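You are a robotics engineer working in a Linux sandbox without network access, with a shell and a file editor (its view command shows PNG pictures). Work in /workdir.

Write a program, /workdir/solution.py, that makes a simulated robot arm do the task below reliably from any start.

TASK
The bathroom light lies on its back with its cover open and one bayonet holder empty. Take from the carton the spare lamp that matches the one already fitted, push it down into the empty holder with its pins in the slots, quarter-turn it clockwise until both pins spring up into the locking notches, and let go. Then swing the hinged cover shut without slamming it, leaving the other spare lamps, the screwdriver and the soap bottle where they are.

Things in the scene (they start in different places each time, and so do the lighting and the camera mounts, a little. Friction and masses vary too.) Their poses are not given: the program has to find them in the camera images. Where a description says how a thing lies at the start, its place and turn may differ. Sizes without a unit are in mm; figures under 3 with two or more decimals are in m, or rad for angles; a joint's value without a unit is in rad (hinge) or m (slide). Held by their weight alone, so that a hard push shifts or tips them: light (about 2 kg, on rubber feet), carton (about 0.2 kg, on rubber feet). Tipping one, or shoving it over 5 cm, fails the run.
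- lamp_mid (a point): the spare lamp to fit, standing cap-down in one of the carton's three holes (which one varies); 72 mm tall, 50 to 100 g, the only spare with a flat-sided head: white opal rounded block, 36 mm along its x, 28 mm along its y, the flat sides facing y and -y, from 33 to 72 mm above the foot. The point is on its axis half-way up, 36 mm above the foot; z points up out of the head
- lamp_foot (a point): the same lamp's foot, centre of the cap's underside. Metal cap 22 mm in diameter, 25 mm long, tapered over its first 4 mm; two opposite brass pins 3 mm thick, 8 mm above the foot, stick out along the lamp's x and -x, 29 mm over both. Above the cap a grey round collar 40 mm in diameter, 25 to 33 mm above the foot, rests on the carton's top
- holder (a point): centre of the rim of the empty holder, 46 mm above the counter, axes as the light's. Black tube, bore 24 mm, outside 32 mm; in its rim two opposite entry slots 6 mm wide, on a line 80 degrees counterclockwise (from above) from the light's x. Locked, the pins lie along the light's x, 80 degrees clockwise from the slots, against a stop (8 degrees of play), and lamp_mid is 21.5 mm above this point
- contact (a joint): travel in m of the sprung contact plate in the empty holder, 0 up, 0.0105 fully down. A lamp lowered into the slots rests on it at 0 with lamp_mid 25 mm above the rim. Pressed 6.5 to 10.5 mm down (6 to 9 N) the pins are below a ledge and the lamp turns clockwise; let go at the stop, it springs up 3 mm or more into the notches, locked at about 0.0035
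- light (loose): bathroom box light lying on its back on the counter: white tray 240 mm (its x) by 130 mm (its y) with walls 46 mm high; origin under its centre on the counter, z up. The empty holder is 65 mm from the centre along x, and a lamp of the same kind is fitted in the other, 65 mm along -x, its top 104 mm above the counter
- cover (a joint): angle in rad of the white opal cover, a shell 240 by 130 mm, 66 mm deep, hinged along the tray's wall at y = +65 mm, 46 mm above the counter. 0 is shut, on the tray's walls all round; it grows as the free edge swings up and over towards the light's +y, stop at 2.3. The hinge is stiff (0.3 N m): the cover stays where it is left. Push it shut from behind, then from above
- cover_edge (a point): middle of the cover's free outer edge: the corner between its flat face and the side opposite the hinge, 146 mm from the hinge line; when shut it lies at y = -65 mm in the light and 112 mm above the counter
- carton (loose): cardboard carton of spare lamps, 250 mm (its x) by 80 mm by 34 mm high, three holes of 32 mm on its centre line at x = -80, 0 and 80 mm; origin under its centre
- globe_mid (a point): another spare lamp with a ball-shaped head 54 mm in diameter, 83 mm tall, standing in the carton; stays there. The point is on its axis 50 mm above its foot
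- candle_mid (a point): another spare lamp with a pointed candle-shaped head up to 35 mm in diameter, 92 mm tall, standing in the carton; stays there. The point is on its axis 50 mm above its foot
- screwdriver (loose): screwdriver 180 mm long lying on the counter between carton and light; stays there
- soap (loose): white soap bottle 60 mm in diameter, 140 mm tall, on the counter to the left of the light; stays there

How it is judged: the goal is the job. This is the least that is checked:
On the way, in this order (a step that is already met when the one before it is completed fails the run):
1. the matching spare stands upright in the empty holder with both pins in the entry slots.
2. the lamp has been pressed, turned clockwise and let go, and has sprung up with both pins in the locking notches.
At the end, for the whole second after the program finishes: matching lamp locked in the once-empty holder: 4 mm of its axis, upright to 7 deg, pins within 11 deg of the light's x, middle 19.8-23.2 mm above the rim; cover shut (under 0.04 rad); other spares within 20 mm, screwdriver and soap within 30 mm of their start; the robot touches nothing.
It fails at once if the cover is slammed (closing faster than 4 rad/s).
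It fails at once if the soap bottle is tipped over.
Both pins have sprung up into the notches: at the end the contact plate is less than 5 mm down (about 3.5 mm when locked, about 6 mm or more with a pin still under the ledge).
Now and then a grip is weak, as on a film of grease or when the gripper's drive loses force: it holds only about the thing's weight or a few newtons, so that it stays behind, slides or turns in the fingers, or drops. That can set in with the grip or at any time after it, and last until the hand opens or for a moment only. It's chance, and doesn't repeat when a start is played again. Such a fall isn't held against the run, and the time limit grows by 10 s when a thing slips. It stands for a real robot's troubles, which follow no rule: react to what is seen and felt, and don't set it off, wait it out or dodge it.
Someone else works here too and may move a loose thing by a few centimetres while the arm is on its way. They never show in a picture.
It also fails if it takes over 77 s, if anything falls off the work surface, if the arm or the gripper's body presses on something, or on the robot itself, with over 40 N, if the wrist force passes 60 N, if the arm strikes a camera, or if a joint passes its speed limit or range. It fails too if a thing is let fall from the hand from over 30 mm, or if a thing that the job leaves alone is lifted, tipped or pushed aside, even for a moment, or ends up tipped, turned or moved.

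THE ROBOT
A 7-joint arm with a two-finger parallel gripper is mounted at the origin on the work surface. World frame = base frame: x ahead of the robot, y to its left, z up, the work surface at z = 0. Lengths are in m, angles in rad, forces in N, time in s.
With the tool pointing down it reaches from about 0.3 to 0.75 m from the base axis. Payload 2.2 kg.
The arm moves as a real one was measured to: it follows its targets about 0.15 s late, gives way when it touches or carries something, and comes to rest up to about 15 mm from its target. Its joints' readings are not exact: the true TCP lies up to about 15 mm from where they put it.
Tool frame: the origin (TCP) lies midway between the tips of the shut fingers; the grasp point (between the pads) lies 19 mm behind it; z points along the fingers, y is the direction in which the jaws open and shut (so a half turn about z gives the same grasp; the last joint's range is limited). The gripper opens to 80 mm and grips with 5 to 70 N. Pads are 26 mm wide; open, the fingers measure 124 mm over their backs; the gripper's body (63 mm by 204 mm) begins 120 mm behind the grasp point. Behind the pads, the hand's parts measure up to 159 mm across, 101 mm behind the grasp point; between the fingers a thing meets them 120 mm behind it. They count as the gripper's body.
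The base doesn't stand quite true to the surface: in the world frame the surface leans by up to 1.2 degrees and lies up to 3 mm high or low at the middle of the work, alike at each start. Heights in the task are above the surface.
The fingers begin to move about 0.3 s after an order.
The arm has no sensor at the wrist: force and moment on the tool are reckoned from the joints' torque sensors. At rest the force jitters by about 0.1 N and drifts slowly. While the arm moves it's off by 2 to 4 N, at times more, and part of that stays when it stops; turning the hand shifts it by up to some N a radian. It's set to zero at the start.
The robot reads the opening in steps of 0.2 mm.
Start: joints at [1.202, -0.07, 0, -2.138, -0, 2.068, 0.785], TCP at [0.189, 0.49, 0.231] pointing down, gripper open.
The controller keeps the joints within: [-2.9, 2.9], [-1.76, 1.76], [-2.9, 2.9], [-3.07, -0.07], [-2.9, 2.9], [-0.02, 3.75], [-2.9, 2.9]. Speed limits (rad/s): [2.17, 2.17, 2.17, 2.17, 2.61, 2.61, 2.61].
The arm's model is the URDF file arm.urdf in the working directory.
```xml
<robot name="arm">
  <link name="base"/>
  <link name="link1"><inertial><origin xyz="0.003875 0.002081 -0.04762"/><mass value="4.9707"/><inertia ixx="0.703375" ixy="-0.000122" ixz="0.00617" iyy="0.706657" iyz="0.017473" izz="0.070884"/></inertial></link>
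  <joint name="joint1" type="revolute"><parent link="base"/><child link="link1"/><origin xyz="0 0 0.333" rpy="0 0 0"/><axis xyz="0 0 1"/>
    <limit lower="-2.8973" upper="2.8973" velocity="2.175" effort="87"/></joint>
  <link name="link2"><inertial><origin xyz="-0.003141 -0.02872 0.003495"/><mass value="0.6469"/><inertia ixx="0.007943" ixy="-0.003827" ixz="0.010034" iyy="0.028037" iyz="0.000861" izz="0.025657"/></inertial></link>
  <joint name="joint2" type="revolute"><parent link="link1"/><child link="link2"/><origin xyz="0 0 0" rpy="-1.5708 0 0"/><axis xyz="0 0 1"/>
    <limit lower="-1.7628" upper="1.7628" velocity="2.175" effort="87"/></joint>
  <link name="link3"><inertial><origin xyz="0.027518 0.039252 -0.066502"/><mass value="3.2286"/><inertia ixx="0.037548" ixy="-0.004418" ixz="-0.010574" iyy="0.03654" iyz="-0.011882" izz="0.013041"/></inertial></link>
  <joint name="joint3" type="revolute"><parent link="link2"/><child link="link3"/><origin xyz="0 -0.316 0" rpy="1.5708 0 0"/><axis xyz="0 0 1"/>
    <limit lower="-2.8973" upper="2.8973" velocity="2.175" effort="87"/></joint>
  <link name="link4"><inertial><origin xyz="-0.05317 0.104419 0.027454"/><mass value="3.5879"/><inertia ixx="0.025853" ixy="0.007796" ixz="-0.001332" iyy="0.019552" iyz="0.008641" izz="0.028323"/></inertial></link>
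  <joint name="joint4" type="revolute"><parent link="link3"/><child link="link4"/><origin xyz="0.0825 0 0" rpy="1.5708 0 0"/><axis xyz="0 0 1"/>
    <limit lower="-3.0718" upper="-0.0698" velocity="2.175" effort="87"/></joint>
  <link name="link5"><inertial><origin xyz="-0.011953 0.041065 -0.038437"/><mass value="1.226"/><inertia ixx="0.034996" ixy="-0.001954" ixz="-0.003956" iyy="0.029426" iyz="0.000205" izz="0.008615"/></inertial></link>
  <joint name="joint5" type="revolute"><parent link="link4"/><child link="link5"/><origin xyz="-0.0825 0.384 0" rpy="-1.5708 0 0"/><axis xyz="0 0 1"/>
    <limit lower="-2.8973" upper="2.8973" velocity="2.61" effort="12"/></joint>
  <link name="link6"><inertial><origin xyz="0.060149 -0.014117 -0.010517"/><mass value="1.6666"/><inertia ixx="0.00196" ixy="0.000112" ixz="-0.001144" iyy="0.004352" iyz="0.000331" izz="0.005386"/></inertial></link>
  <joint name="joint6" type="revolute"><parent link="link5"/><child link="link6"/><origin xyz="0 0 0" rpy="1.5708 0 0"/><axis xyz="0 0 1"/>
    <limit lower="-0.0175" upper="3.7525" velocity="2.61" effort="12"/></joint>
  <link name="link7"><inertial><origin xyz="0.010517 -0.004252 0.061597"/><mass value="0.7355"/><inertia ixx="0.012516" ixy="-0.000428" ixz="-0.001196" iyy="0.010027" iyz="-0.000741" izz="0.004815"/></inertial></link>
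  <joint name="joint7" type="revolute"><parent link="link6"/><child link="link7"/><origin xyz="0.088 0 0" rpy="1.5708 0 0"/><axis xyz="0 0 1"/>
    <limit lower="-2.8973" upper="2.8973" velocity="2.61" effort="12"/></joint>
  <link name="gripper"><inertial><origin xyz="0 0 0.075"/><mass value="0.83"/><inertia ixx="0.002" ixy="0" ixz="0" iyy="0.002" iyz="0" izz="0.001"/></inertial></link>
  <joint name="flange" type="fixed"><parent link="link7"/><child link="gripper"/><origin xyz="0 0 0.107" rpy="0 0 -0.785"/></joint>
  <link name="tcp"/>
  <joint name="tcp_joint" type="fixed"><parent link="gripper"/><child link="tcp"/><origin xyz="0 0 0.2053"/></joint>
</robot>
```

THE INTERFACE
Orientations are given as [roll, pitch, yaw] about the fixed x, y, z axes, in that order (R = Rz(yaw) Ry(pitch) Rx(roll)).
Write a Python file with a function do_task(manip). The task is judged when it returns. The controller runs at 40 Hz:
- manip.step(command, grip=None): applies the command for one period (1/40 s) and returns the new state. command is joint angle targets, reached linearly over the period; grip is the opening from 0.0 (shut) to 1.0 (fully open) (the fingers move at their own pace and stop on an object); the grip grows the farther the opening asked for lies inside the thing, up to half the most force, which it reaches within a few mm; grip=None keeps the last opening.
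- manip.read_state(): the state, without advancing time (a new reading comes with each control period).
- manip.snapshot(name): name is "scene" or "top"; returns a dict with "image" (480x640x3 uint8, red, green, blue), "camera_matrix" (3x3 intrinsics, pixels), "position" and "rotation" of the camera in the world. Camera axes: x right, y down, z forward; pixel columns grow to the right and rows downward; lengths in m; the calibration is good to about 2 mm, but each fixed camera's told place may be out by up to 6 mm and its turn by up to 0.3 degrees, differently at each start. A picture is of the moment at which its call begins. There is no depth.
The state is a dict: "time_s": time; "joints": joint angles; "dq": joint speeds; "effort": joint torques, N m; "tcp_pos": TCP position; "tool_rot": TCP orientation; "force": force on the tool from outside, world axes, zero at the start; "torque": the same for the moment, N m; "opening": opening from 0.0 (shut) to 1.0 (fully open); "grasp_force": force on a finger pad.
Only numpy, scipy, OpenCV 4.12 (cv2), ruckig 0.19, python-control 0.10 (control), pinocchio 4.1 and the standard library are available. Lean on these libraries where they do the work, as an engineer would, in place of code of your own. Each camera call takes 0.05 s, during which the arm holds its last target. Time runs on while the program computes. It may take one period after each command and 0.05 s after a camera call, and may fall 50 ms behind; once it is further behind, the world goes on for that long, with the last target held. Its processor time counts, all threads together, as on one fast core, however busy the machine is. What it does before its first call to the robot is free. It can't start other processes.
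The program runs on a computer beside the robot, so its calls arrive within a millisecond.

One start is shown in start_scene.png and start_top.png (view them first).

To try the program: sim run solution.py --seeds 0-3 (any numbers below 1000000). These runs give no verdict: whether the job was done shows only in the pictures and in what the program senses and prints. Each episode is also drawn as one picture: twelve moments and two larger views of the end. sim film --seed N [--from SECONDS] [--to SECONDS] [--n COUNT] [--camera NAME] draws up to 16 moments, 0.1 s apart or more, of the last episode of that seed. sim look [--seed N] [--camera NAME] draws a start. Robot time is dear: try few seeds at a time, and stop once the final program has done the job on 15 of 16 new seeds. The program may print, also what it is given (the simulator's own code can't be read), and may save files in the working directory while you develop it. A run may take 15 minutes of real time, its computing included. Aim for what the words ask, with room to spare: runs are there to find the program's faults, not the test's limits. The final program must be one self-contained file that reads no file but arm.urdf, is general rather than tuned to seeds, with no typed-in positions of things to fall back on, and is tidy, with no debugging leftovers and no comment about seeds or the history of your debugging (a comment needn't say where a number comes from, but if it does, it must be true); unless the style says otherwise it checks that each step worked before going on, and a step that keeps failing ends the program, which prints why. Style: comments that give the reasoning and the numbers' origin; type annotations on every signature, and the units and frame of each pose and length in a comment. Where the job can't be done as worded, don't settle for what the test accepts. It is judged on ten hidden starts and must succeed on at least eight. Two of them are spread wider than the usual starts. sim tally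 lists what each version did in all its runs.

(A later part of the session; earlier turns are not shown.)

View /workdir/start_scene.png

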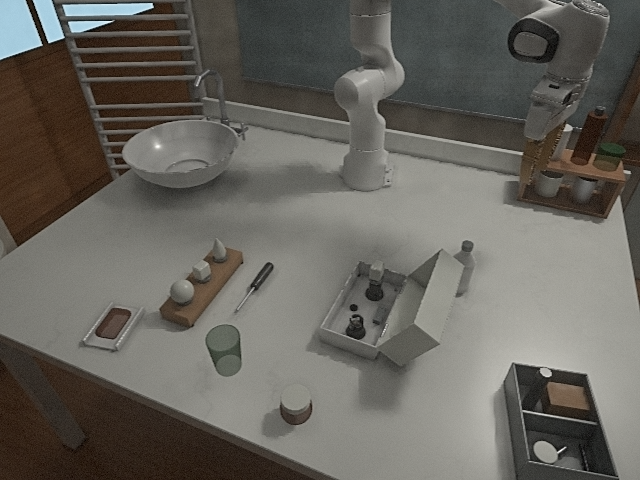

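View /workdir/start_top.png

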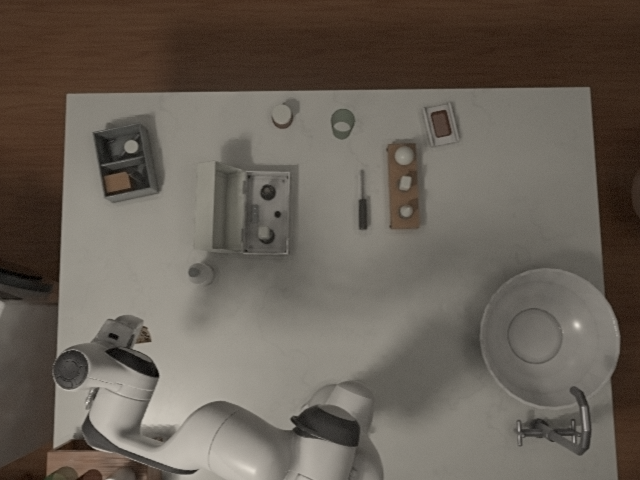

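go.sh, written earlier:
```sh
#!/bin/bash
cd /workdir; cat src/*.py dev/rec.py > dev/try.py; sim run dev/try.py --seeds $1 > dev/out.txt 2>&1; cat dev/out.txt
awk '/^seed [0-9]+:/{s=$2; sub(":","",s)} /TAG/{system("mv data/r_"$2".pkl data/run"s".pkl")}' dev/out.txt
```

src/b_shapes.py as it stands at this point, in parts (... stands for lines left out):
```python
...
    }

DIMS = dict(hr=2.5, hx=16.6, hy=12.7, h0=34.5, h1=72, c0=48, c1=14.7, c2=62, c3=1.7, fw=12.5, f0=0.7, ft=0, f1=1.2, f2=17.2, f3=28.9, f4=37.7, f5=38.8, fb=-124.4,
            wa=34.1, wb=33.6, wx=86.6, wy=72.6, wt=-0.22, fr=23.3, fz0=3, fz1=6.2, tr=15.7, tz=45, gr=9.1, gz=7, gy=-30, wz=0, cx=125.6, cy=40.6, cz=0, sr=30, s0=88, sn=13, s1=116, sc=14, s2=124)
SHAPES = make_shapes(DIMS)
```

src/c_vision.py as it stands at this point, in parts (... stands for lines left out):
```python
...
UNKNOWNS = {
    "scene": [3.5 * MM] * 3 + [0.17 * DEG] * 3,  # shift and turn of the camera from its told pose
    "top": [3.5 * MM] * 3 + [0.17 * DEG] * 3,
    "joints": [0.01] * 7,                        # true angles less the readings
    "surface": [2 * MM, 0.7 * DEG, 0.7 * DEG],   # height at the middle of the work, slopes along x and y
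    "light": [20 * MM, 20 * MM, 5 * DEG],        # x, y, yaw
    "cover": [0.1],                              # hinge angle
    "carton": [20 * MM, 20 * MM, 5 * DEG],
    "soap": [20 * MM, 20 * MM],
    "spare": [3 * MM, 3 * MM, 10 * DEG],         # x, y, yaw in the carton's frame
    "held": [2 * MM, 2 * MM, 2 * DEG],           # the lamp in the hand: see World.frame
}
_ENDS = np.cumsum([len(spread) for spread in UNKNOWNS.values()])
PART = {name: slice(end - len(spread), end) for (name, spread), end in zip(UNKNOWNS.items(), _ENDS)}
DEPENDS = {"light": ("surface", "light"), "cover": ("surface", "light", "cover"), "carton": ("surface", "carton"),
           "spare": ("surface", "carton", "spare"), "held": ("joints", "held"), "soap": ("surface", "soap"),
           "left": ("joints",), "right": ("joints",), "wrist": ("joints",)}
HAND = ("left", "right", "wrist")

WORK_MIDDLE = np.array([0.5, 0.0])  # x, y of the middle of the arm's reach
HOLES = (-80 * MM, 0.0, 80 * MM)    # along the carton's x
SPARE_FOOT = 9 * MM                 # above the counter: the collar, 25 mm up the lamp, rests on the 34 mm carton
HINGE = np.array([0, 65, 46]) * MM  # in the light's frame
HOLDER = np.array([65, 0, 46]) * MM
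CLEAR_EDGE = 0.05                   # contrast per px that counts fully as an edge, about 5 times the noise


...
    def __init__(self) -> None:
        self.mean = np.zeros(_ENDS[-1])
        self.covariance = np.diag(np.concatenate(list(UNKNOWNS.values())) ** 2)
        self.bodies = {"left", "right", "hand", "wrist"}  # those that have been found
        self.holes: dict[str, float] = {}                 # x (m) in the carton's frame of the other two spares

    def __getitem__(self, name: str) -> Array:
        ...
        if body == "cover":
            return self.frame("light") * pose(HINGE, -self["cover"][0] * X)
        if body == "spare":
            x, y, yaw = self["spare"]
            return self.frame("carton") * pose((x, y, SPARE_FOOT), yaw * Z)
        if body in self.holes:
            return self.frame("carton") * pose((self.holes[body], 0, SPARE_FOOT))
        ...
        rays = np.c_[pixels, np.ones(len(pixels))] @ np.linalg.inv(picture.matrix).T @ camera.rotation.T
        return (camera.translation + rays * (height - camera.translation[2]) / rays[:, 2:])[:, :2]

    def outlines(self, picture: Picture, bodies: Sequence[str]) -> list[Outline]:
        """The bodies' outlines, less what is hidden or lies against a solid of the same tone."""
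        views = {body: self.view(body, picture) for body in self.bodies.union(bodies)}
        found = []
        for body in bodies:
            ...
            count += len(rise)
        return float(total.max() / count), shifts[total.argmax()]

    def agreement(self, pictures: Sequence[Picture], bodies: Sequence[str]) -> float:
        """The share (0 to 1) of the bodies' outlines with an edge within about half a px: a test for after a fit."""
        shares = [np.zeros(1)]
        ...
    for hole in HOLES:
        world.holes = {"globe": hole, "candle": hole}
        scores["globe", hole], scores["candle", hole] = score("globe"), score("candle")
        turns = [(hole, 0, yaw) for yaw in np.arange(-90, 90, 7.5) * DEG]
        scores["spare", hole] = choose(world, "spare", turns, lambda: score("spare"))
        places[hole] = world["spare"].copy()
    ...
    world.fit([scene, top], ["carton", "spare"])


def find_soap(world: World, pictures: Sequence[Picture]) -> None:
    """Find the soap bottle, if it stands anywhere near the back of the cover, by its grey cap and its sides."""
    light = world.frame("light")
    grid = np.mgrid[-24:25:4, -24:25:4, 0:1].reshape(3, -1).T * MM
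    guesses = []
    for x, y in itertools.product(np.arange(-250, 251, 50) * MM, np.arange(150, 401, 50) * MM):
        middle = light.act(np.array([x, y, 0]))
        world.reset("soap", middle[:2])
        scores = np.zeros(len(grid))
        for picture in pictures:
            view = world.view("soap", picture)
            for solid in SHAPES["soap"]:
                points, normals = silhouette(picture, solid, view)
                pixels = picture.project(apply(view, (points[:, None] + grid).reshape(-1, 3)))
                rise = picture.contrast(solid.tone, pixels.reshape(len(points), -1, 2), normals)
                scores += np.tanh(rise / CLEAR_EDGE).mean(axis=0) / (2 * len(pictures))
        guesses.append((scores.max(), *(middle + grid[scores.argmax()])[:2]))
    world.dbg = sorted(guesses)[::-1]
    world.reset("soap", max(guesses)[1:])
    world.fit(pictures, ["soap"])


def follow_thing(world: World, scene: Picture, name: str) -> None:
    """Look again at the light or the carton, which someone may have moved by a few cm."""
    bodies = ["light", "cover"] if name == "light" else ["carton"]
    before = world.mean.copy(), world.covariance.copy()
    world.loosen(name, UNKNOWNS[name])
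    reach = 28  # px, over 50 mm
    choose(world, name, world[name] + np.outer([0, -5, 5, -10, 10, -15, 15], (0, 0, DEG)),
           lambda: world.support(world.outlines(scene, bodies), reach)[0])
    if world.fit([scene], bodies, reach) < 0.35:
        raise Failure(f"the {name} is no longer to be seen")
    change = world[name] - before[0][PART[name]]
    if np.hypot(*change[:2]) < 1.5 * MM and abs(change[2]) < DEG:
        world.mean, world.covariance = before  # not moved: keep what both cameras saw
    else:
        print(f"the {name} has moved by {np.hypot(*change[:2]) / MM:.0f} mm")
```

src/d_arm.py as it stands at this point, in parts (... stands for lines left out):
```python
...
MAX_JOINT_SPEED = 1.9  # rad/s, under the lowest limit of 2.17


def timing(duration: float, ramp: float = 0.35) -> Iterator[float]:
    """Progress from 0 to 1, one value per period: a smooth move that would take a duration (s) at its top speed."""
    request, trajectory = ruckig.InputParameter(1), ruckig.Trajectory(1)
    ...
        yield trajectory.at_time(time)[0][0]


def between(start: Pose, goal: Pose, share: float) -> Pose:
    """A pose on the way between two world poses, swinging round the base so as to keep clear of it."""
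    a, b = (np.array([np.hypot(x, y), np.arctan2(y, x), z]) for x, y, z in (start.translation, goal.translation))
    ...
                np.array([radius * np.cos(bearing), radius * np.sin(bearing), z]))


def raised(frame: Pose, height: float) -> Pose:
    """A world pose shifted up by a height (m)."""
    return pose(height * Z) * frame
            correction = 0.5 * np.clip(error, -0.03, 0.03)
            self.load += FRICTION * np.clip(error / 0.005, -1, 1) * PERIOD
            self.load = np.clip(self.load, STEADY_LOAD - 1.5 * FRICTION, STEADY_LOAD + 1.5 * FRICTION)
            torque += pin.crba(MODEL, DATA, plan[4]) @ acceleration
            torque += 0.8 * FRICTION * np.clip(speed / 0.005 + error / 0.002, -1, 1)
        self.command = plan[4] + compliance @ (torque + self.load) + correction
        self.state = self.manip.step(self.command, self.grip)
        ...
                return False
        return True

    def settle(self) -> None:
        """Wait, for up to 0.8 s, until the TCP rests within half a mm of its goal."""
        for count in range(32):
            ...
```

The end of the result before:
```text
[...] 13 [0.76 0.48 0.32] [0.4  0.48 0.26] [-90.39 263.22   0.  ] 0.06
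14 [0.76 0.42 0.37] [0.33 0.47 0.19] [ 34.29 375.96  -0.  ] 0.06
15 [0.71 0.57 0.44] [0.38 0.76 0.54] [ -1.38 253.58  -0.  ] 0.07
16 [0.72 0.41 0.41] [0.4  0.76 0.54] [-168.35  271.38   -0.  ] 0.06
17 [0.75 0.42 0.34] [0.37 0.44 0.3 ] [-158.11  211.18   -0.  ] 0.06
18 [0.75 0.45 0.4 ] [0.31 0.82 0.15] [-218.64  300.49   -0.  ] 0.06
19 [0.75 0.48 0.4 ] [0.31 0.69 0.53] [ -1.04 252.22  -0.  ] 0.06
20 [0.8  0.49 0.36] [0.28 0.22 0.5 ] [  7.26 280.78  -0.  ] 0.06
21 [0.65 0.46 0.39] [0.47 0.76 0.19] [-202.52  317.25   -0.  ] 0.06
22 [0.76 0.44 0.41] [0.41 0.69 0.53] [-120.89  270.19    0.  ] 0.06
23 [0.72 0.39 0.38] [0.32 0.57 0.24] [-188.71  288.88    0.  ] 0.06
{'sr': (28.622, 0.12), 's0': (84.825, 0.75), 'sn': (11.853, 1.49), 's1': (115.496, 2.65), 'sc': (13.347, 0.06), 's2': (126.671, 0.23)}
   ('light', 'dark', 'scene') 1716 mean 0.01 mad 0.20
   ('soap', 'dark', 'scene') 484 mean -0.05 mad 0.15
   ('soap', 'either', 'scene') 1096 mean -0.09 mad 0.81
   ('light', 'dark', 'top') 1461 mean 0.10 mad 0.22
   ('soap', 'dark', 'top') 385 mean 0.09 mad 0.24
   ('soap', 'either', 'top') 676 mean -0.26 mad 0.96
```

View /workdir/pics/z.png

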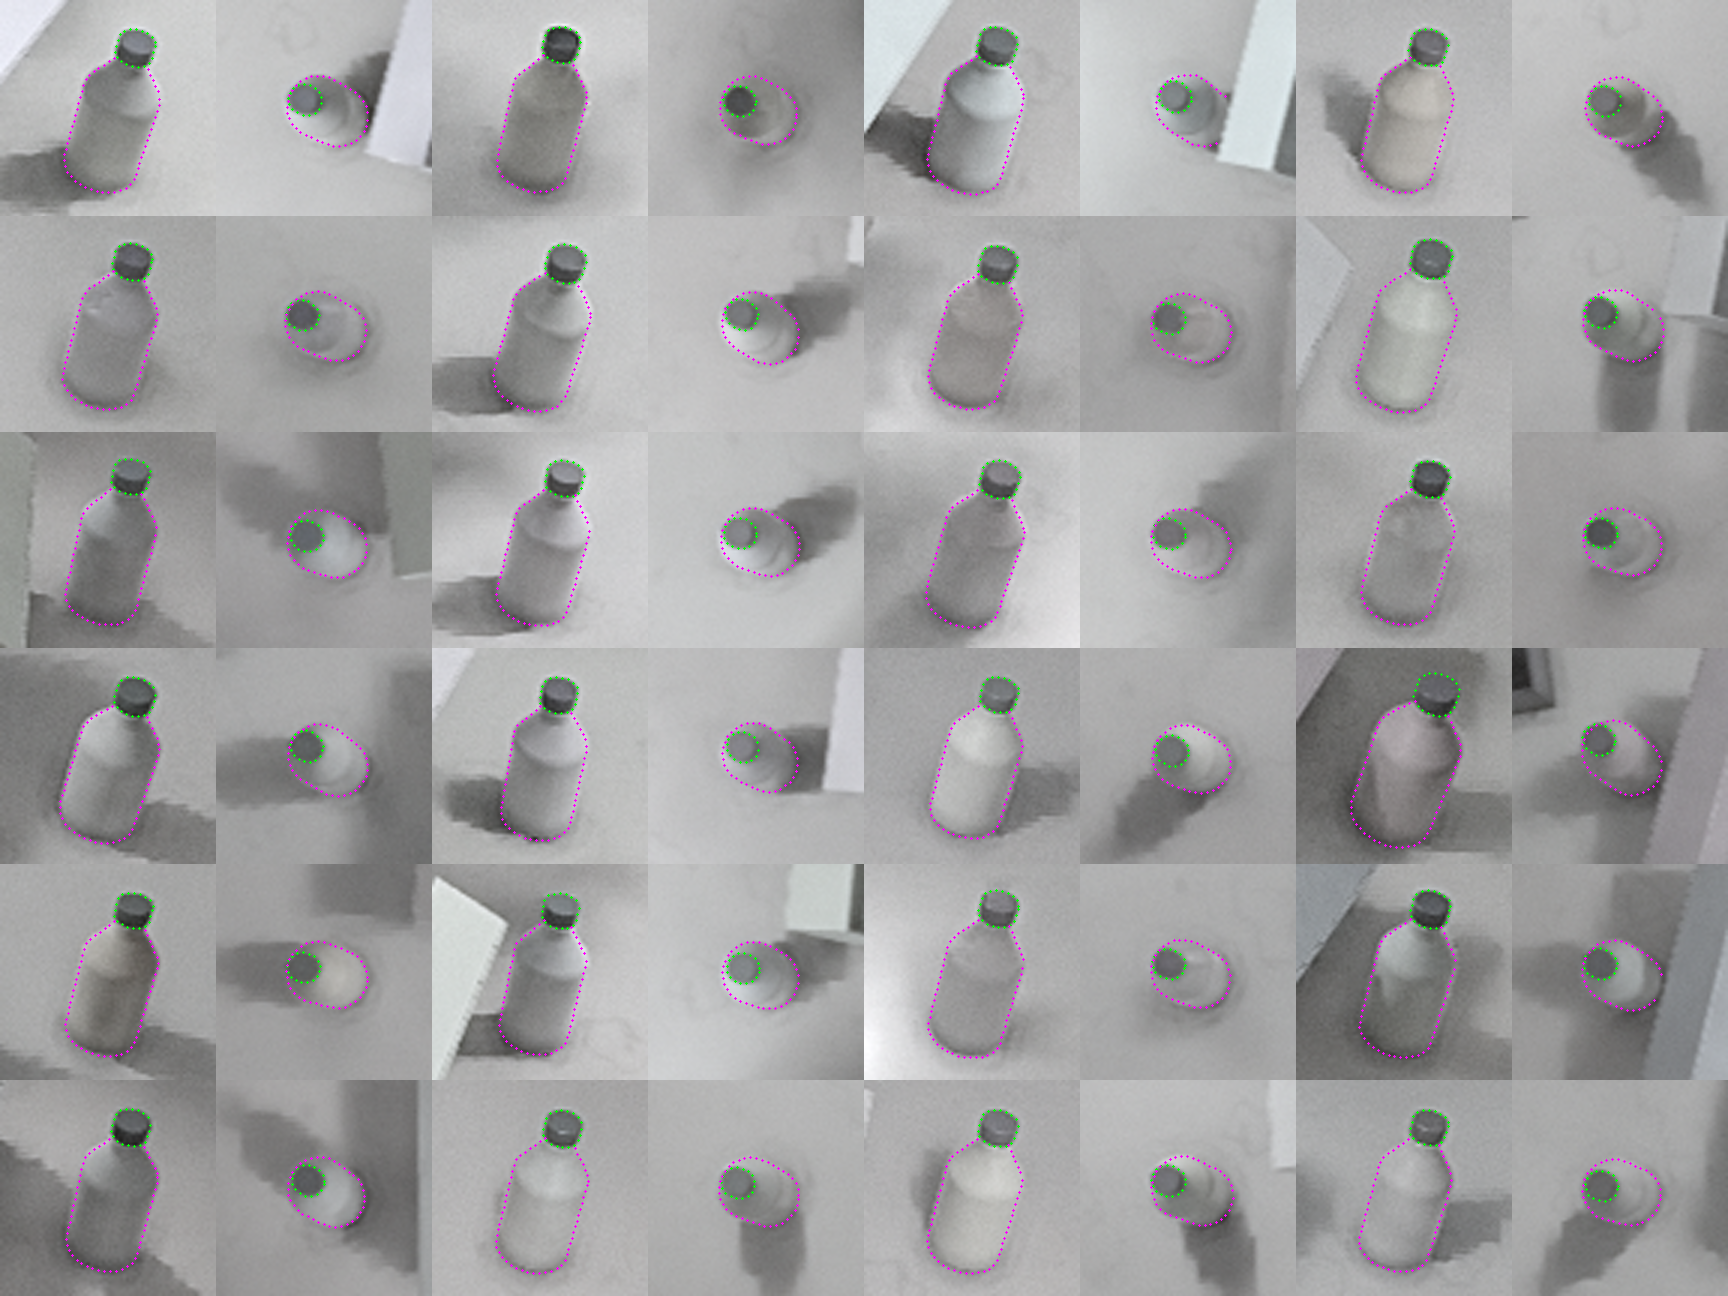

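```bash
cd /workdir; python3 - <<'E'
s=open('src/b_shapes.py').read()
s=s.replace("sr=30, s0=88, sn=13, s1=116, sc=14, s2=124","sr=29, s0=85, sn=12, s1=116, sc=13.3, s2=127")
open('src/b_shapes.py','w').write(s)
s=open('src/c_vision.py').read()
s=s.replace('''    "spare": [3 * MM, 3 * MM, 10 * DEG],         # x, y, yaw in the carton's frame''','''    "spare": [3 * MM, 3 * MM, 0.3 * MM, 10 * DEG],  # x, y, z, yaw in the frame of what it stands in''')
s=s.replace('''"spare": ("surface", "carton", "spare")''','''"spare": ("surface", "carton", "light", "spare")''')
s=s.replace('''            x, y, yaw = self["spare"]
            return self.frame("carton") * pose((x, y, SPARE_FOOT), yaw * Z)''','''            parent = self.on_surface(0, 0) if self.spare_in == "counter" else self.frame(self.spare_in)
            return parent * pose(self["spare"][:3], self["spare"][3] * Z) * self.posture''')
s=s.replace('''        self.holes: dict''','''        self.spare_in = "carton"                          # or "light", or "counter" after a fall
        self.posture = pose()                             # how the spare's foot is set on its x, y, z and yaw
        self.holes: dict''')
s=s.replace("turns = [(hole, 0, yaw)","turns = [(hole, 0, SPARE_FOOT, yaw)")
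s=s.replace('''    def outlines(self, picture: Picture, bodies: Sequence[str]) -> list[Outline]:
        """The bodies' outlines, less what is hidden or lies against a solid of the same tone."""
        views = {body: self.view(body, picture) for body in self.bodies.union(bodies)}''','''    def outlines(self, picture: Picture, bodies: Sequence[str], alone: bool = False) -> list[Outline]:
        """The bodies' outlines, less what is hidden or lies against a solid of the same tone."""
        views = {body: self.view(body, picture) for body in (bodies if alone else self.bodies.union(bodies))}''')
s=s.replace('''    def agreement(''','''    def scan(self, pictures: Sequence[Picture], body: str, reach: float, step: float) -> tuple[float, Array]:
        """Slide a body over the counter by up to a reach (m): the best share of it on edges, and that x, y shift."""
        steps = np.arange(-reach, reach + step / 2, step)
        shifts = box(steps, steps, [0])
        slides, scores = shifts @ self.frame(body).rotation, []
        for picture in pictures:
            for outline in self.outlines(picture, [body], alone=True):
                points = apply(self.view(body, picture), (outline.points[:, None] + slides).reshape(-1, 3))
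                pixels = picture.project(points).reshape(-1, len(shifts), 2)
                scores.append(np.tanh(picture.contrast(outline.tone, pixels, outline.normals) / CLEAR_EDGE).mean(axis=0))
        total = np.mean(scores, axis=0) if scores else np.zeros(1)
        return float(total.max()), shifts[total.argmax(), :2]

    def agreement(''')
a=s.index("def find_soap"); b=s.index("def follow_thing")
s=s[:a]+'''def find_soap(world: World, pictures: Sequence[Picture]) -> None:
    """Find the soap bottle, by its grey cap and its sides, in the area behind the cover."""
    guesses = []
    for x, y in itertools.product(np.arange(-300, 301, 100) * MM, np.arange(200, 401, 100) * MM):
        middle = world.frame("light").act(np.array([x, y, 0]))[:2]
        world.reset("soap", middle)
        score, shift = world.scan(pictures, "soap", 52 * MM, 4 * MM)
        guesses.append((score, *(middle + shift)))
    world.reset("soap", max(guesses)[1:])


def follow_held(world: World, scene: Picture) -> None:
    """Look whether the lamp has slid or swung in the fingers."""
    before = world.mean.copy(), world.covariance.copy()
    as_gripped = world.agreement([scene], ["held"])
    x, z, swing = world["held"]
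    slides = [(x, height, swing) for height in np.arange(GRIP_HEIGHT - 8 * MM, 70 * MM, 3 * MM)]
    choose(world, "held", slides, lambda: world.support(world.outlines(scene, ["held"]), 1)[0])
    world.loosen("held", [3 * MM, 3 * MM, 4 * DEG])
    world.fit([scene], ["held"])
    change = world["held"] - before[0][PART["held"]]
    print('   held', as_gripped, world.agreement([scene], ["held"]), (change * [1e3, 1e3, 57]).round(1))
    if np.hypot(*change[:2]) < 2.5 * MM or world.agreement([scene], ["held"]) < as_gripped + 0.1:
        world.mean, world.covariance = before
    else:
        print(f"the lamp has slid {np.hypot(*change[:2]) / MM:.0f} mm in the fingers")


def see_spare(world: World, pictures: Sequence[Picture], parent: str, foot: Array, yaws: Sequence[float]) -> float:
    """Look for the spare upright at a place (m) in the carton's or the light's frame; how well it agrees (0 to 1)."""
    world.spare_in, world.posture = parent, pose()
    world.reset("spare", (*foot, 0), [2 * MM, 2 * MM, 2 * MM, 10 * DEG])
    choose(world, "spare", [(*foot, yaw) for yaw in yaws], lambda: world.agreement(pictures, ["spare"]))
    world.fit(pictures, ["spare"])
    return world.agreement(pictures, ["spare"])


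'''+s[b:]
s=s.replace('''CLEAR_EDGE =''','''GRIP_HEIGHT = 39 * MM                # of the fingertips above the lamp's foot: on the flats, just clear of the collar
CLEAR_EDGE =''')
s=s.replace('''        self.bodies = {"left"''','''        self["joints"][:] = JOINT_ERRORS
        self.bodies = {"left"''').replace('''WORK_MIDDLE =''','''JOINT_ERRORS = np.array([0, 5, 3, -3, 24, -13, 10]) * 1e-3
WORK_MIDDLE =''',1).replace('"joints": [0.01] * 7','"joints": [0.006] * 7')
open('src/c_vision.py','w').write(s)

s=open('src/d_arm.py').read()
a=s.index("def between"); b=s.index("def raised")
s=s[:a]+'''def wrist_angle(tool: Pose) -> float:
    """Roughly joint 7 (rad) for a world pose of the TCP; it is 45 degrees with the tool's x pointing from the base."""
    return wrap(np.arctan2(tool.translation[1], tool.translation[0]) + 45 * DEG - yaw_of(tool))


def handier(tool: Pose, bias: float = 0.0) -> Pose:
    """A TCP pose or its half turn, which is the same grasp: the one with joint 7 nearer to the bias (rad)."""
    return tool if abs(wrap(wrist_angle(tool) - bias)) < np.pi / 2 else tool * pose(turn=np.pi * Z)


def between(start: Pose, goal: Pose) -> tuple[Callable[[float], Pose], float, float]:
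    """The way between two world poses of the TCP, as a function of 0 to 1, with its length (m) and its turn (rad).

    It swings round the base, so as to keep clear of it, and turns the hand the way that joint 7's range allows.
    """
    a, b = (np.array([np.hypot(*end.translation[:2]), np.arctan2(end.translation[1], end.translation[0]),
                      end.translation[2]]) for end in (start, goal))
    spin = b[1] - a[1] - wrist_angle(goal) + wrist_angle(start)
    tilt = pin.log3(pin.exp3(-spin * Z) @ goal.rotation @ start.rotation.T)

    def way(share: float) -> Pose:
        radius, bearing, z = a + share * (b - a)
        return Pose(pin.exp3(share * spin * Z) @ pin.exp3(share * tilt) @ start.rotation,
                    np.array([radius * np.cos(bearing), radius * np.sin(bearing), z]))

    length = np.linalg.norm((b - a) * (1, max(a[0], b[0]), 1))
    return way, length, np.linalg.norm(tilt) + max(abs(spin), abs(spin - b[1] + a[1]))


'''+s[b:]
a=s.index("    def move("); b=s.index("    def settle")
s=s[:a]+'''    def follow(self, way: Callable[[float], Pose], duration: float, ramp: float = 0.25,
               stop: Callable[[], bool] | None = None, soft: bool = False) -> bool:
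        """Follow a way of world poses from 0 to 1. False if stop() ended the move early."""
        for share in timing(duration, ramp):
            self.step(way(share), soft)
            if stop and stop():
                return False
        return True

    def move(self, goal: Pose, speed: float = 0.45, stop: Callable[[], bool] | None = None, soft: bool = False) -> bool:
        """Move to a world pose at up to a speed (m/s) and 1.4 rad/s. False if stop() ended the move early."""
        way, length, turn = between(self.planned, goal)
        return self.follow(way, max(length / speed, turn / 1.4), min(0.25 + length, 0.5), stop, soft)

'''+s[b:]
s=s.replace("@ acceleration\n","@ np.clip(acceleration, -5, 5)  # no jolt when a move is cut short\n").replace("ramp: float = 0.35","ramp: float")
open('src/d_arm.py','w').write(s)
E
cat > src/e_task.py <<'E'
# ---------------------------------------------------------------------------------------------- the job

TRIES = 3
TRAVEL_HEIGHT = 0.22     # of the TCP: the open cover is at most 176 mm high
OPEN_GAP = 60 * MM       # 16 mm to spare on each side of the lamp, and clear of its neighbours
SLOT_TURN = 80 * DEG     # of the pins in the light's frame
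STOP_TURN = -8 * DEG
# Heights of the lamp's foot above the holder's rim.
ON_PLATE, PRESSED, LOCKED = -11 * MM, -21.5 * MM, -14.5 * MM


class Slipped(Exception):
    """The lamp is no longer between the fingers."""


class Job:
    """The steps of the job, each with its own check."""

    def __init__(self, manip: Any) -> None:
        self.world = World()
        self.arm = Arm(manip, self.world)

    def log(self, *a):
        print("%.1f" % self.arm.state["time_s"], *[np.round(x, 2) if isinstance(x, (np.ndarray, float)) else x for x in a])

    def survey(self) -> None:
        """Find the things from the start pose, where the arm hides none of them."""
        scene, top = self.arm.look("scene"), self.arm.look("top")
        find_light(self.world, scene, top)
        find_carton(self.world, scene, top)
        find_spare(self.world, scene, top)
        find_soap(self.world, [scene, top])
        self.home_hole = self.world["spare"][:3].copy()

    def sight(self, thing: str) -> tuple[Picture, Picture]:
        """At rest, look at the hand and at the thing it is about to work on."""
        arm, world = self.arm, self.world
        arm.settle()
        scene, top = arm.look("scene"), arm.look("top", 1)
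        world.loosen("joints", [0.0005] * 7)
        b = arm.actual
        s1 = world.fit([top], ["wrist"], 10)
        s2 = world.fit([scene], ["left", "right"], 6)
        self.log("hand", s1, s2, difference(arm.actual, b) * 1e3)
        follow_thing(world, scene, thing)
        if "held" in world.bodies:
            self.check_grip()
            follow_held(world, scene)
        return scene, top

    def line_up(self, thing: str, goal: Callable[[], Pose], tolerance: float) -> None:
        """Go to a pose and look, until the look moves that pose by less than the tolerance (m)."""
        for _ in range(TRIES + 1):
            self.arm.move(goal(), 0.2)
            self.sight(thing)
            if np.linalg.norm(difference(goal(), self.arm.actual)[:3]) < tolerance:
                return
        raise Failure(f"the hand cannot be lined up with the {thing}")

    def travel(self, goal: Pose) -> None:
        """Go to a world pose over the top of everything."""
        for waypoint in (self.arm.planned, goal):
            if waypoint.translation[2] < TRAVEL_HEIGHT - 5 * MM:
                self.arm.move(raised(waypoint, TRAVEL_HEIGHT - waypoint.translation[2]))
        self.arm.move(goal)

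    def pushing(self, force: float) -> Callable[[], bool]:
        """A stop condition: the tool is held up with more than this force (N)."""
        return lambda: self.arm.wrench[2] > force

    # ---- taking the lamp

    def check_grip(self) -> None:
        """The pads shut when the lamp is gone."""
        if self.arm.gap < 20 * MM:
            raise Slipped

    def over_spare(self, height: float) -> Pose:
        """The TCP's pose at a height (m) above the grasp of the upright spare."""
        return handier(self.world.frame("spare") * pose((GRIP_HEIGHT + height) * Z) * FLIP)

    def grasp(self) -> None:
        """Grip the upright spare by its flat sides, in the carton or the holder."""
        arm, world = self.arm, self.world
        arm.grip = OPEN_GAP / (80 * MM)
        if np.linalg.norm(difference(self.over_spare(0), arm.planned)[:2]) > 30 * MM:
            self.travel(self.over_spare(80 * MM))  # the tips are 27 mm above the tallest lamp
            self.sight(world.spare_in)
            arm.move(self.over_spare(70 * MM), 0.2)
        for _ in range(TRIES):
            self.line_up(world.spare_in, lambda: self.over_spare(45 * MM), 4 * MM)
            arm.move(self.over_spare(40 * MM))
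            arm.tare()
            if arm.move(self.over_spare(0), 0.07, self.pushing(7)):
                arm.settle()
                arm.set_gap(0, soft=True)
                self.log("gap", arm.gap * 1e3, arm.wrench)
                if 24 * MM < arm.gap < 30 * MM:  # the 28 mm between the flats, less the give of the pads
                    self.take_hold()
                    return
                arm.set_gap(OPEN_GAP, soft=True)
            arm.move(self.over_spare(70 * MM), 0.2)
            raise Slipped
        raise Failure("the lamp cannot be gripped by its flat sides")

    def take_hold(self) -> None:
        """From now on the lamp moves with the hand."""
        foot = self.arm.actual.actInv(self.world.frame("spare")).translation
        self.world.reset("held", (foot[0], foot[2], 0), [0.7 * MM, 0.7 * MM, DEG])
        self.world.bodies.discard("spare")
        self.world.bodies.add("held")

    def let_go(self) -> None:
        """Take the strain out of the arm, which would else spring when the pads open, and open them."""
        self.arm.move(self.arm.actual, 0.05, soft=True)
        self.arm.set_gap(OPEN_GAP, soft=True)
        self.world.bodies.discard("held")

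    def carry(self) -> None:
        """Lift the lamp out of the carton and bring it over the holder, no higher than the way requires."""
        arm, world = self.arm, self.world
        goal = self.over_holder(35 * MM)
        way = between(arm.planned, goal)[0]
        track = np.array([way(share).translation[:2] for share in np.linspace(0, 1, 40)])
        lamps = [world.frame(name).translation for name in world.holes] + [world.frame("light").act(HOLDER * (-1, 1, 1))]
        if min(np.linalg.norm(track - lamp[:2], axis=1).min() for lamp in lamps) < 68 * MM:
            goal = raised(goal, 45 * MM)  # the foot passes over the other lamps, which are up to 104 mm high
        arm.move(raised(arm.planned, goal.translation[2] - arm.planned.translation[2]), 0.2)
        self.check_grip()
        arm.move(goal)
        self.sight("light")

    # ---- fitting it

    def over_holder(self, height: float, aside: Array = np.zeros(3)) -> Pose:
        """The TCP's pose with the pins over the slots and the foot at a height (m) above the rim."""
        lamp = self.world.frame("light") * pose(HOLDER + aside + height * Z, SLOT_TURN * Z)
        lamp = handier(lamp * FLIP, -SLOT_TURN / 2) * FLIP  # leaves joint 7 room for the turn
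        return lamp * self.world.in_hand().inverse()

    def in_holder(self) -> Pose:
        """The held lamp's foot in the holder's frame."""
        return (self.world.frame("light") * pose(HOLDER)).actInv(self.arm.actual * self.world.in_hand())

    def press(self) -> bool:
        """Press with about 13 N, where the plate takes 9 N. True if the lamp is then well down in the holder."""
        arm = self.arm
        arm.move(raised(arm.planned, -45 * MM), 0.025, self.pushing(11), soft=True)
        arm.wait(0.2, soft=True)
        self.check_grip()
        self.log("pressed", self.in_holder().translation * 1e3, arm.wrench)
        follow_held(self.world, arm.look("scene"))
        return self.in_holder().translation[2] < (PRESSED + ON_PLATE) / 2

    def twist(self, angle: float, speed: float, stop: Callable[[], bool] | None = None) -> None:
        """Turn the lamp counterclockwise by an angle (rad) about its axis, at a speed (rad/s), still pressing."""
        arm = self.arm
        start, axis = arm.planned, self.world.frame("light").rotation[:, 2]
        pivot = pose((start * self.world.in_hand()).translation)
        arm.follow(lambda share: pivot * pose(turn=share * angle * axis) * pivot.inverse() * start,
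                   abs(angle) / speed, stop=stop, soft=True)

    def seat(self) -> None:
        """Lower the lamp into the holder, pins in the slots, and press it down."""
        arm, world = self.arm, self.world
        # The place along the scene camera's line of sight is the least sure, so that is where the retries go.
        for along in (0, 0, 2.5 * MM, -2.5 * MM):
            self.line_up("light", lambda: self.over_holder(12 * MM), 2.5 * MM)
            aside = along * X
            arm.move(self.over_holder(9 * MM, aside))
            arm.tare()
            arm.move(self.over_holder(-3 * MM, aside), 0.025, self.pushing(5))
            arm.move(self.over_holder(ON_PLATE - 2 * MM, aside), 0.025, self.pushing(8), soft=True)
            arm.wait(0.25, soft=True)
            self.log("down", self.in_holder().translation * 1e3, arm.wrench)
            if self.press():
                return
            for angle in (10 * DEG, -20 * DEG, 10 * DEG):  # the pins may be on the rim beside the slots
                self.twist(angle, 0.6, lambda: self.in_holder().translation[2] < ON_PLATE)
                if self.in_holder().translation[2] < ON_PLATE:
                    break
            if self.press():
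                return
            print("the lamp did not go in")
            arm.move(raised(arm.actual, 5 * MM), 0.05, soft=True)
        raise Failure("the lamp does not go into the holder")

    def lock(self) -> bool:
        """Turn the pressed lamp to the stop, let it rise, and let go. True if the notches were felt to hold it."""
        arm = self.arm

        def turn() -> float:
            return wrap(yaw_of(self.in_holder()) - SLOT_TURN / 2, np.pi) + SLOT_TURN / 2

        # The bore has centred the lamp: turn about where it is, and keep only the downward strain.
        arm.move(raised(arm.actual, arm.planned.translation[2] - arm.actual.translation[2]), 0.05, soft=True)
        # The lamp twists in the soft pads, so the stop shows only as 0.04 N m per degree: go 6 degrees past it.
        self.twist(STOP_TURN - 6 * DEG - turn(), 0.8, lambda: not 20 * MM < arm.gap < 31 * MM)
        arm.wait(0.2, soft=True)
        bottom = self.in_holder().translation[2]
        self.log("turned", turn() / DEG, self.in_holder().translation * 1e3, arm.wrench, arm.gap * 1e3)
        self.twist(9 * DEG, 0.8)

        def rise() -> float:
            return self.in_holder().translation[2] - bottom

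        # From fully down the pins rise 7 mm into the notches, but only 4 mm under the ledge, and freely in the slots.
        arm.move(raised(arm.planned, 45 * MM), 0.025, lambda: arm.wrench[2] < -4 or rise() > 11 * MM, soft=True)
        arm.wait(0.2, soft=True)
        locked = 5.5 * MM < rise() < 10 * MM and 24 * MM < arm.gap < 30 * MM
        self.log("eased", locked, rise() * 1e3, turn() / DEG, arm.wrench)
        if rise() > 7 * MM and not locked:
            arm.move(raised(arm.actual, 7 * MM - rise()), 0.03, self.pushing(6), soft=True)
        self.let_go()
        return locked

    # ---- the cover

    def against_cover(self, along: float, angle: float) -> Pose:
        """The TCP's pose with the corner of the shut fingertips on the cover's face, at a hinge angle (rad).

        The corner is 20 mm from the free edge and at x = along (m) in the light's frame. It moves on the face's own
        arc, so it need not slide. The fingers push with their flat side, tilted to get under the overhanging face.
        """
        light = self.world.frame("light")
        corner = light * pose(HINGE + along * X, -angle * X) * pose((0, -110 * MM, 66 * MM))
        lean = np.clip(1.5 * (light.act(along * X)[0] - 0.52), 0, 0.35)  # towards the base, for reach
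        turn = pose(turn=-0.2 * angle * X) * pose(turn=-lean * Y) * pose(turn=-np.pi / 2 * Z) * FLIP
        tool = Pose(light.rotation @ turn.rotation, corner.translation) * pose(-13 * MM * X)
        return handier(tool)

    def push_place(self) -> float:
        """Where to push along the cover (m, the light's x): as near its middle as leaves the soap 90 mm clear."""
        soap = self.world.frame("light").actInv(self.world.frame("soap")).translation
        return max(np.linspace(-90, 90, 13) * MM, key=lambda x: min(abs(x - soap[0]), 90 * MM) - 0.1 * abs(x))

    def behind_cover(self, along: float, height: float) -> Pose:
        """The TCP's pose 17 mm behind the cover's face and drawn back along the fingers by a height (m)."""
        return self.against_cover(along, self.world["cover"][0] + 0.15) * pose(-height * Z)

    def go_behind_cover(self) -> tuple[Picture, Picture]:
        """Bring the shut fingers over the back of the cover, where both cameras see the holder, and look."""
        start = self.behind_cover(self.push_place(), 0)
        if self.arm.planned.translation[2] < TRAVEL_HEIGHT:
            self.arm.move(raised(self.arm.planned, TRAVEL_HEIGHT - self.arm.planned.translation[2]), 0.3)
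        self.arm.grip = 0.0
        self.arm.move(raised(start, TRAVEL_HEIGHT - start.translation[2]))
        return self.sight("light")

    def shut_cover(self, pictures: Sequence[Picture]) -> None:
        """Swing the cover shut at 0.8 rad/s, press it home, and check by eye."""
        arm, world = self.arm, self.world
        for _ in range(TRIES):
            world["soap"][:] += world.scan(pictures[:1], "soap", 48 * MM, 3 * MM)[1]
            along, angle = self.push_place(), world["cover"][0] + 0.15
            self.log("cover", along, angle, world.frame("light").actInv(world.frame("soap")).translation * 1e3)
            arm.move(self.behind_cover(along, 70 * MM), 0.3)
            arm.tare()

            def blocked() -> bool:
                return np.linalg.norm(arm.wrench[:3]) > 16

            if (arm.move(self.behind_cover(along, 0), 0.15, blocked)
                    and arm.follow(lambda share: self.against_cover(along, angle + share * (0.08 - angle)),
                                   angle / 0.8, 0.5, blocked)):
                arm.move(self.against_cover(along, -0.2), 0.025, self.pushing(8), soft=True)
                arm.wait(0.2, soft=True)
            self.log("pushed", world.frame("light").actInv(arm.actual).translation * 1e3, arm.wrench)
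            arm.move(arm.actual * pose(-80 * MM * Z), 0.2)
            arm.settle()
            find_cover(world, [arm.look("scene")])
            self.log("cover", world["cover"][0] * 1e3)
            if world["cover"][0] < 0.025:
                return
            print(f"the cover is still {world['cover'][0]:.2f} rad open")
            pictures = self.go_behind_cover()
        raise Failure("the cover does not shut")

    def run(self) -> None:
        arm, world = self.arm, self.world
        self.survey()
        for _ in range(TRIES + 1):
            try:
                self.grasp()
                if world.spare_in == "carton":
                    self.carry()
                    self.seat()
                else:
                    self.press()
                felt = self.lock()
                pictures = self.go_behind_cover()
                a = see_spare(world, pictures, "light", HOLDER + LOCKED * Z, np.arange(-45, 135, 7.5) * DEG)
                self.log("seated", a, world["spare"] * [1e3, 1e3, 1e3, 57.3])
                world.bodies.add("spare")
                if felt and abs(wrap(world["spare"][3], np.pi)) < 20 * DEG:
                    self.shut_cover(pictures)
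                    return
            except Slipped:
                self.log("slipped", arm.gap, arm.actual.translation)
                world.bodies.discard("held")
                arm.grip = OPEN_GAP / (80 * MM)
                arm.wait(0.5)
                a = see_spare(world, [arm.look("scene")], "carton", self.home_hole, np.arange(-90, 90, 7.5) * DEG)
                self.log("in carton?", a, world["spare"] * [1e3, 1e3, 1e3, 57.3])
                world.bodies.add("spare")
                if a < 0.45:
                    self.travel(forward(np.array([1.202, -0.07, 0, -2.138, -0, 2.068, 0.785]) + world["joints"]))
                    arm.settle(); arm.look("scene"); arm.look("top")
                    raise Failure("lost")
        raise Failure("the lamp is still not locked in the holder")


def do_task(manip: Any) -> None:
    """Do the job, or print why it cannot be done."""
    try:
        Job(manip).run()
    except Failure as failure:
        print("stopped:", failure)
E
dev/go.sh 2-4
```

```text
seed 2: ran (37.12 s, 1.19 s of it while the program computed)
  peaks (forces smoothed over 0.04 s; joint_speed as a share of its limit): {'wrist_N': 11.65, 'joint_speed': 0.37}; upsets: ['light was moved 19 mm at 12.0 s']
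  printed:
    5.5 hand 1.0 0.77 [ 0.08  0.57 -1.2   1.51  0.11 -1.48]
    7.2 hand 1.0 0.77 [-0.07  0.17 -0.13  0.58  0.2  -0.6 ]
    9.9 gap 26.16 [ 0.78 -1.02 -0.64  0.14 -0.02  0.09]
    13.4 hand 1.0 0.69 [ 0.31  0.5   0.84  0.96 -0.26  1.03]
    the light has moved by 19 mm
       held 0.5310269817905305 0.6490374776271807 [ 1.  -1.  -0.5]
    15.0 hand 1.0 0.7 [-0.01 -0.08  0.08 -0.17  0.03  1.51]
       held 0.5759957553477445 0.6325394203079051 [ 0.7 -1.  -0.8]
    17.1 down [ -0.44  -0.37 -12.68] [-2.22 -3.23  1.69  0.09  0.04 -0.27]
    18.3 pressed [ -0.32  -0.48 -22.2 ] [-2.04 -1.6  13.92  0.04  0.33 -0.12]
       held 0.5626833564234285 0.6579287075886376 [ 1.1 -0.2  0.2]
    21.1 turned -13.92 [ -0.6    0.24 -22.15] [-1.88 -1.28 10.27  0.49 -0.6   0.07] 26.16
    23.0 eased True 8.59 -4.49 [-3.29 -4.17 -5.83  0.1  -0.03 -0.11]
    28.1 hand 1.0 0.89 [-0.34  0.26 -1.39 -2.31  0.19  1.15]
    28.1 seated 0.7 [65.22  0.2  31.02 -1.87]
    28.1 cover 0.0 2.29 [-90.11 245.47  -0.  ]
    34.0 pushed [ -0.44 -33.66 111.74] [-2.   -3.41 10.43 -1.17  0.88 -0.12]
    35.7 cover 11.19
    TAG 768273
seed 3: ran (36.25 s, 1.12 s of it while the program computed)
  peaks (forces smoothed over 0.04 s; joint_speed as a share of its limit): {'wrist_N': 11.96, 'joint_speed': 0.39}; upsets: ['light was moved 25 mm at 2.0 s']
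  printed:
    4.9 hand 1.0 0.76 [-0.85 -2.07  0.33  0.15 -0.9  -5.33]
    6.7 hand 1.0 0.75 [ 0.41 -0.35  0.36 -1.18 -1.34  0.24]
    9.4 gap 26.16 [-0.72 -0.26 -2.38  0.06  0.11 -0.02]
    12.9 hand 0.99 0.66 [ 0.61  3.    0.52  1.39 -0.26  2.47]
    the light has moved by 25 mm
       held 0.5624521002101956 0.5941257830836805 [-0.7 -0.5 -0.4]
    14.2 hand 0.99 0.58 [-0.03  0.09 -0.3  -0.2   0.59  0.61]
       held 0.515025108984413 0.5861319780704752 [ 0.2 -1.2  0.3]
    16.2 down [  0.78  -0.19 -12.26] [ 2.28 -1.67  3.92  0.21 -0.17 -0.12]
    17.3 pressed [  0.63  -0.17 -21.48] [ 0.52  0.74 14.12  0.39  0.23 -0.06]
       held 0.5004200456796949 0.4519118702412655 [-0.1 10.2 -1.1]
    20.1 turned -13.71 [  0.65   1.29 -21.37] [ 2.24  0.69 11.89  0.57 -0.31  0.18] 26.16
    22.1 eased True 8.7 -4.35 [ 1.24 -3.01 -6.25  0.09  0.19 -0.16]
    27.3 hand 0.52 0.9 [-0.18  0.06 -1.45 -2.42  1.56  1.11]
    27.3 seated 0.58 [64.64  0.66 31.05 -5.74]
    27.3 cover 0.03 2.3 [-70.48 353.09  -0.  ]
    33.1 pushed [ 29.98 -32.16 113.6 ] [-0.13  2.97 12.15 -0.5   0.29  0.02]
    34.8 cover -4.8
    TAG 617904
seed 4: ran (59.3 s, 1.8 s of it while the program computed)
  peaks (forces smoothed over 0.04 s; joint_speed as a share of its limit): {'wrist_N': 11.43, 'joint_speed': 0.45}
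  printed:
    4.6 hand 1.0 0.77 [-0.95 -0.72 -0.1   0.95 -0.05 -5.4 ]
    6.4 hand 1.0 0.81 [-0.09 -0.47  0.07 -0.11 -0.25 -1.69]
    9.2 gap 25.97 [-0.94  2.37 -1.05  0.43  0.12 -0.12]
    12.2 hand 0.99 0.58 [-0.71  2.12 -0.21  0.11  2.37  1.94]
       held 0.41137207002658965 0.503067976951824 [-1.3 -0.  -3.3]
    13.4 hand 1.0 0.68 [-0.37 -0.01  0.04  0.27  0.94  0.47]
       held 0.35736513512597223 0.4953893378289685 [ 1.5 -0.6 -1.3]
    15.5 down [ -0.31   0.03 -12.37] [-0.37 -1.61  1.28 -0.2   0.1  -0.03]
    17.0 pressed [ -0.58  -0.23 -27.82] [-1.78 -0.69 11.8  -0.07  0.34 -0.09]
       held 0.2783893253899161 0.6391529990006087 [-1.6 -6.5 -3.2]
    the lamp has slid 7 mm in the fingers
    19.8 turned -14.31 [ -2.28  -0.21 -21.49] [-0.21  5.46 10.17  0.93  0.04 -0.37] 27.13
    21.9 eased False 13.55 -4.87 [-1.7   2.38 -0.09  0.24  0.48 -0.42]
    27.6 hand 0.97 0.83 [ 1.16  0.22 -2.14  1.43 -0.02  0.43]
    27.6 seated 0.68 [65.44 -0.24 31.49 -3.33]
    31.1 hand 0.98 0.61 [ 0.36 -0.88 -0.17 -0.99 -0.68  0.31]
    32.9 hand 0.99 0.73 [-0.02 -0.05 -0.14 -0.22  0.07  0.2 ]
    35.0 gap 25.97 [ 0.49 -0.75  0.4  -0.18  0.01  0.01]
    36.2 pressed [  0.2   -0.74 -22.56] [-1.03  1.42 12.89  0.2   0.41 -0.06]
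       held 0.4253908920525268 0.45530294168029156 [-0.1  1.3 -0.5]
    37.2 turned -13.86 [  0.29  -0.96 -22.52] [ 0.97  0.09 10.46 -0.05 -0.04  0.14] 25.97
    39.1 eased True 8.64 -4.49 [-0.24 -0.73 -6.   -0.26  0.23  0.  ]
    44.3 hand 0.94 0.86 [ 0.14  0.24 -0.41  0.35 -0.11 -0.27]
    44.3 seated 0.69 [65.53 -0.21 31.37 -3.88]
    44.3 cover 0.0 2.15 [-285.46  368.55    0.  ]
    49.6 pushed [ -0.82 -32.84 117.07] [ 4.54 -3.36  5.48 -1.65 -0.86  0.03]
    51.3 cover 54.41
    the cover is still 0.05 rad open
    53.0 hand 1.0 0.8 [-0.65  0.57  0.28  0.22 -0.25  1.09]
    53.0 cover 0.0 0.2 [-284.78  368.57    0.  ]
    56.2 pushed [ -0.45 -31.02 111.1 ] [-2.48  3.24  9.01  0.78  0.17  0.1 ]
    57.8 cover 3.48
    TAG 841870
seed 2 drawn, picture: /workdir/pics/film_31_2.png
seed 3 drawn, picture: /workdir/pics/film_31_3.png
seed 4 drawn, picture: /workdir/pics/film_31_4.png
3 run
```

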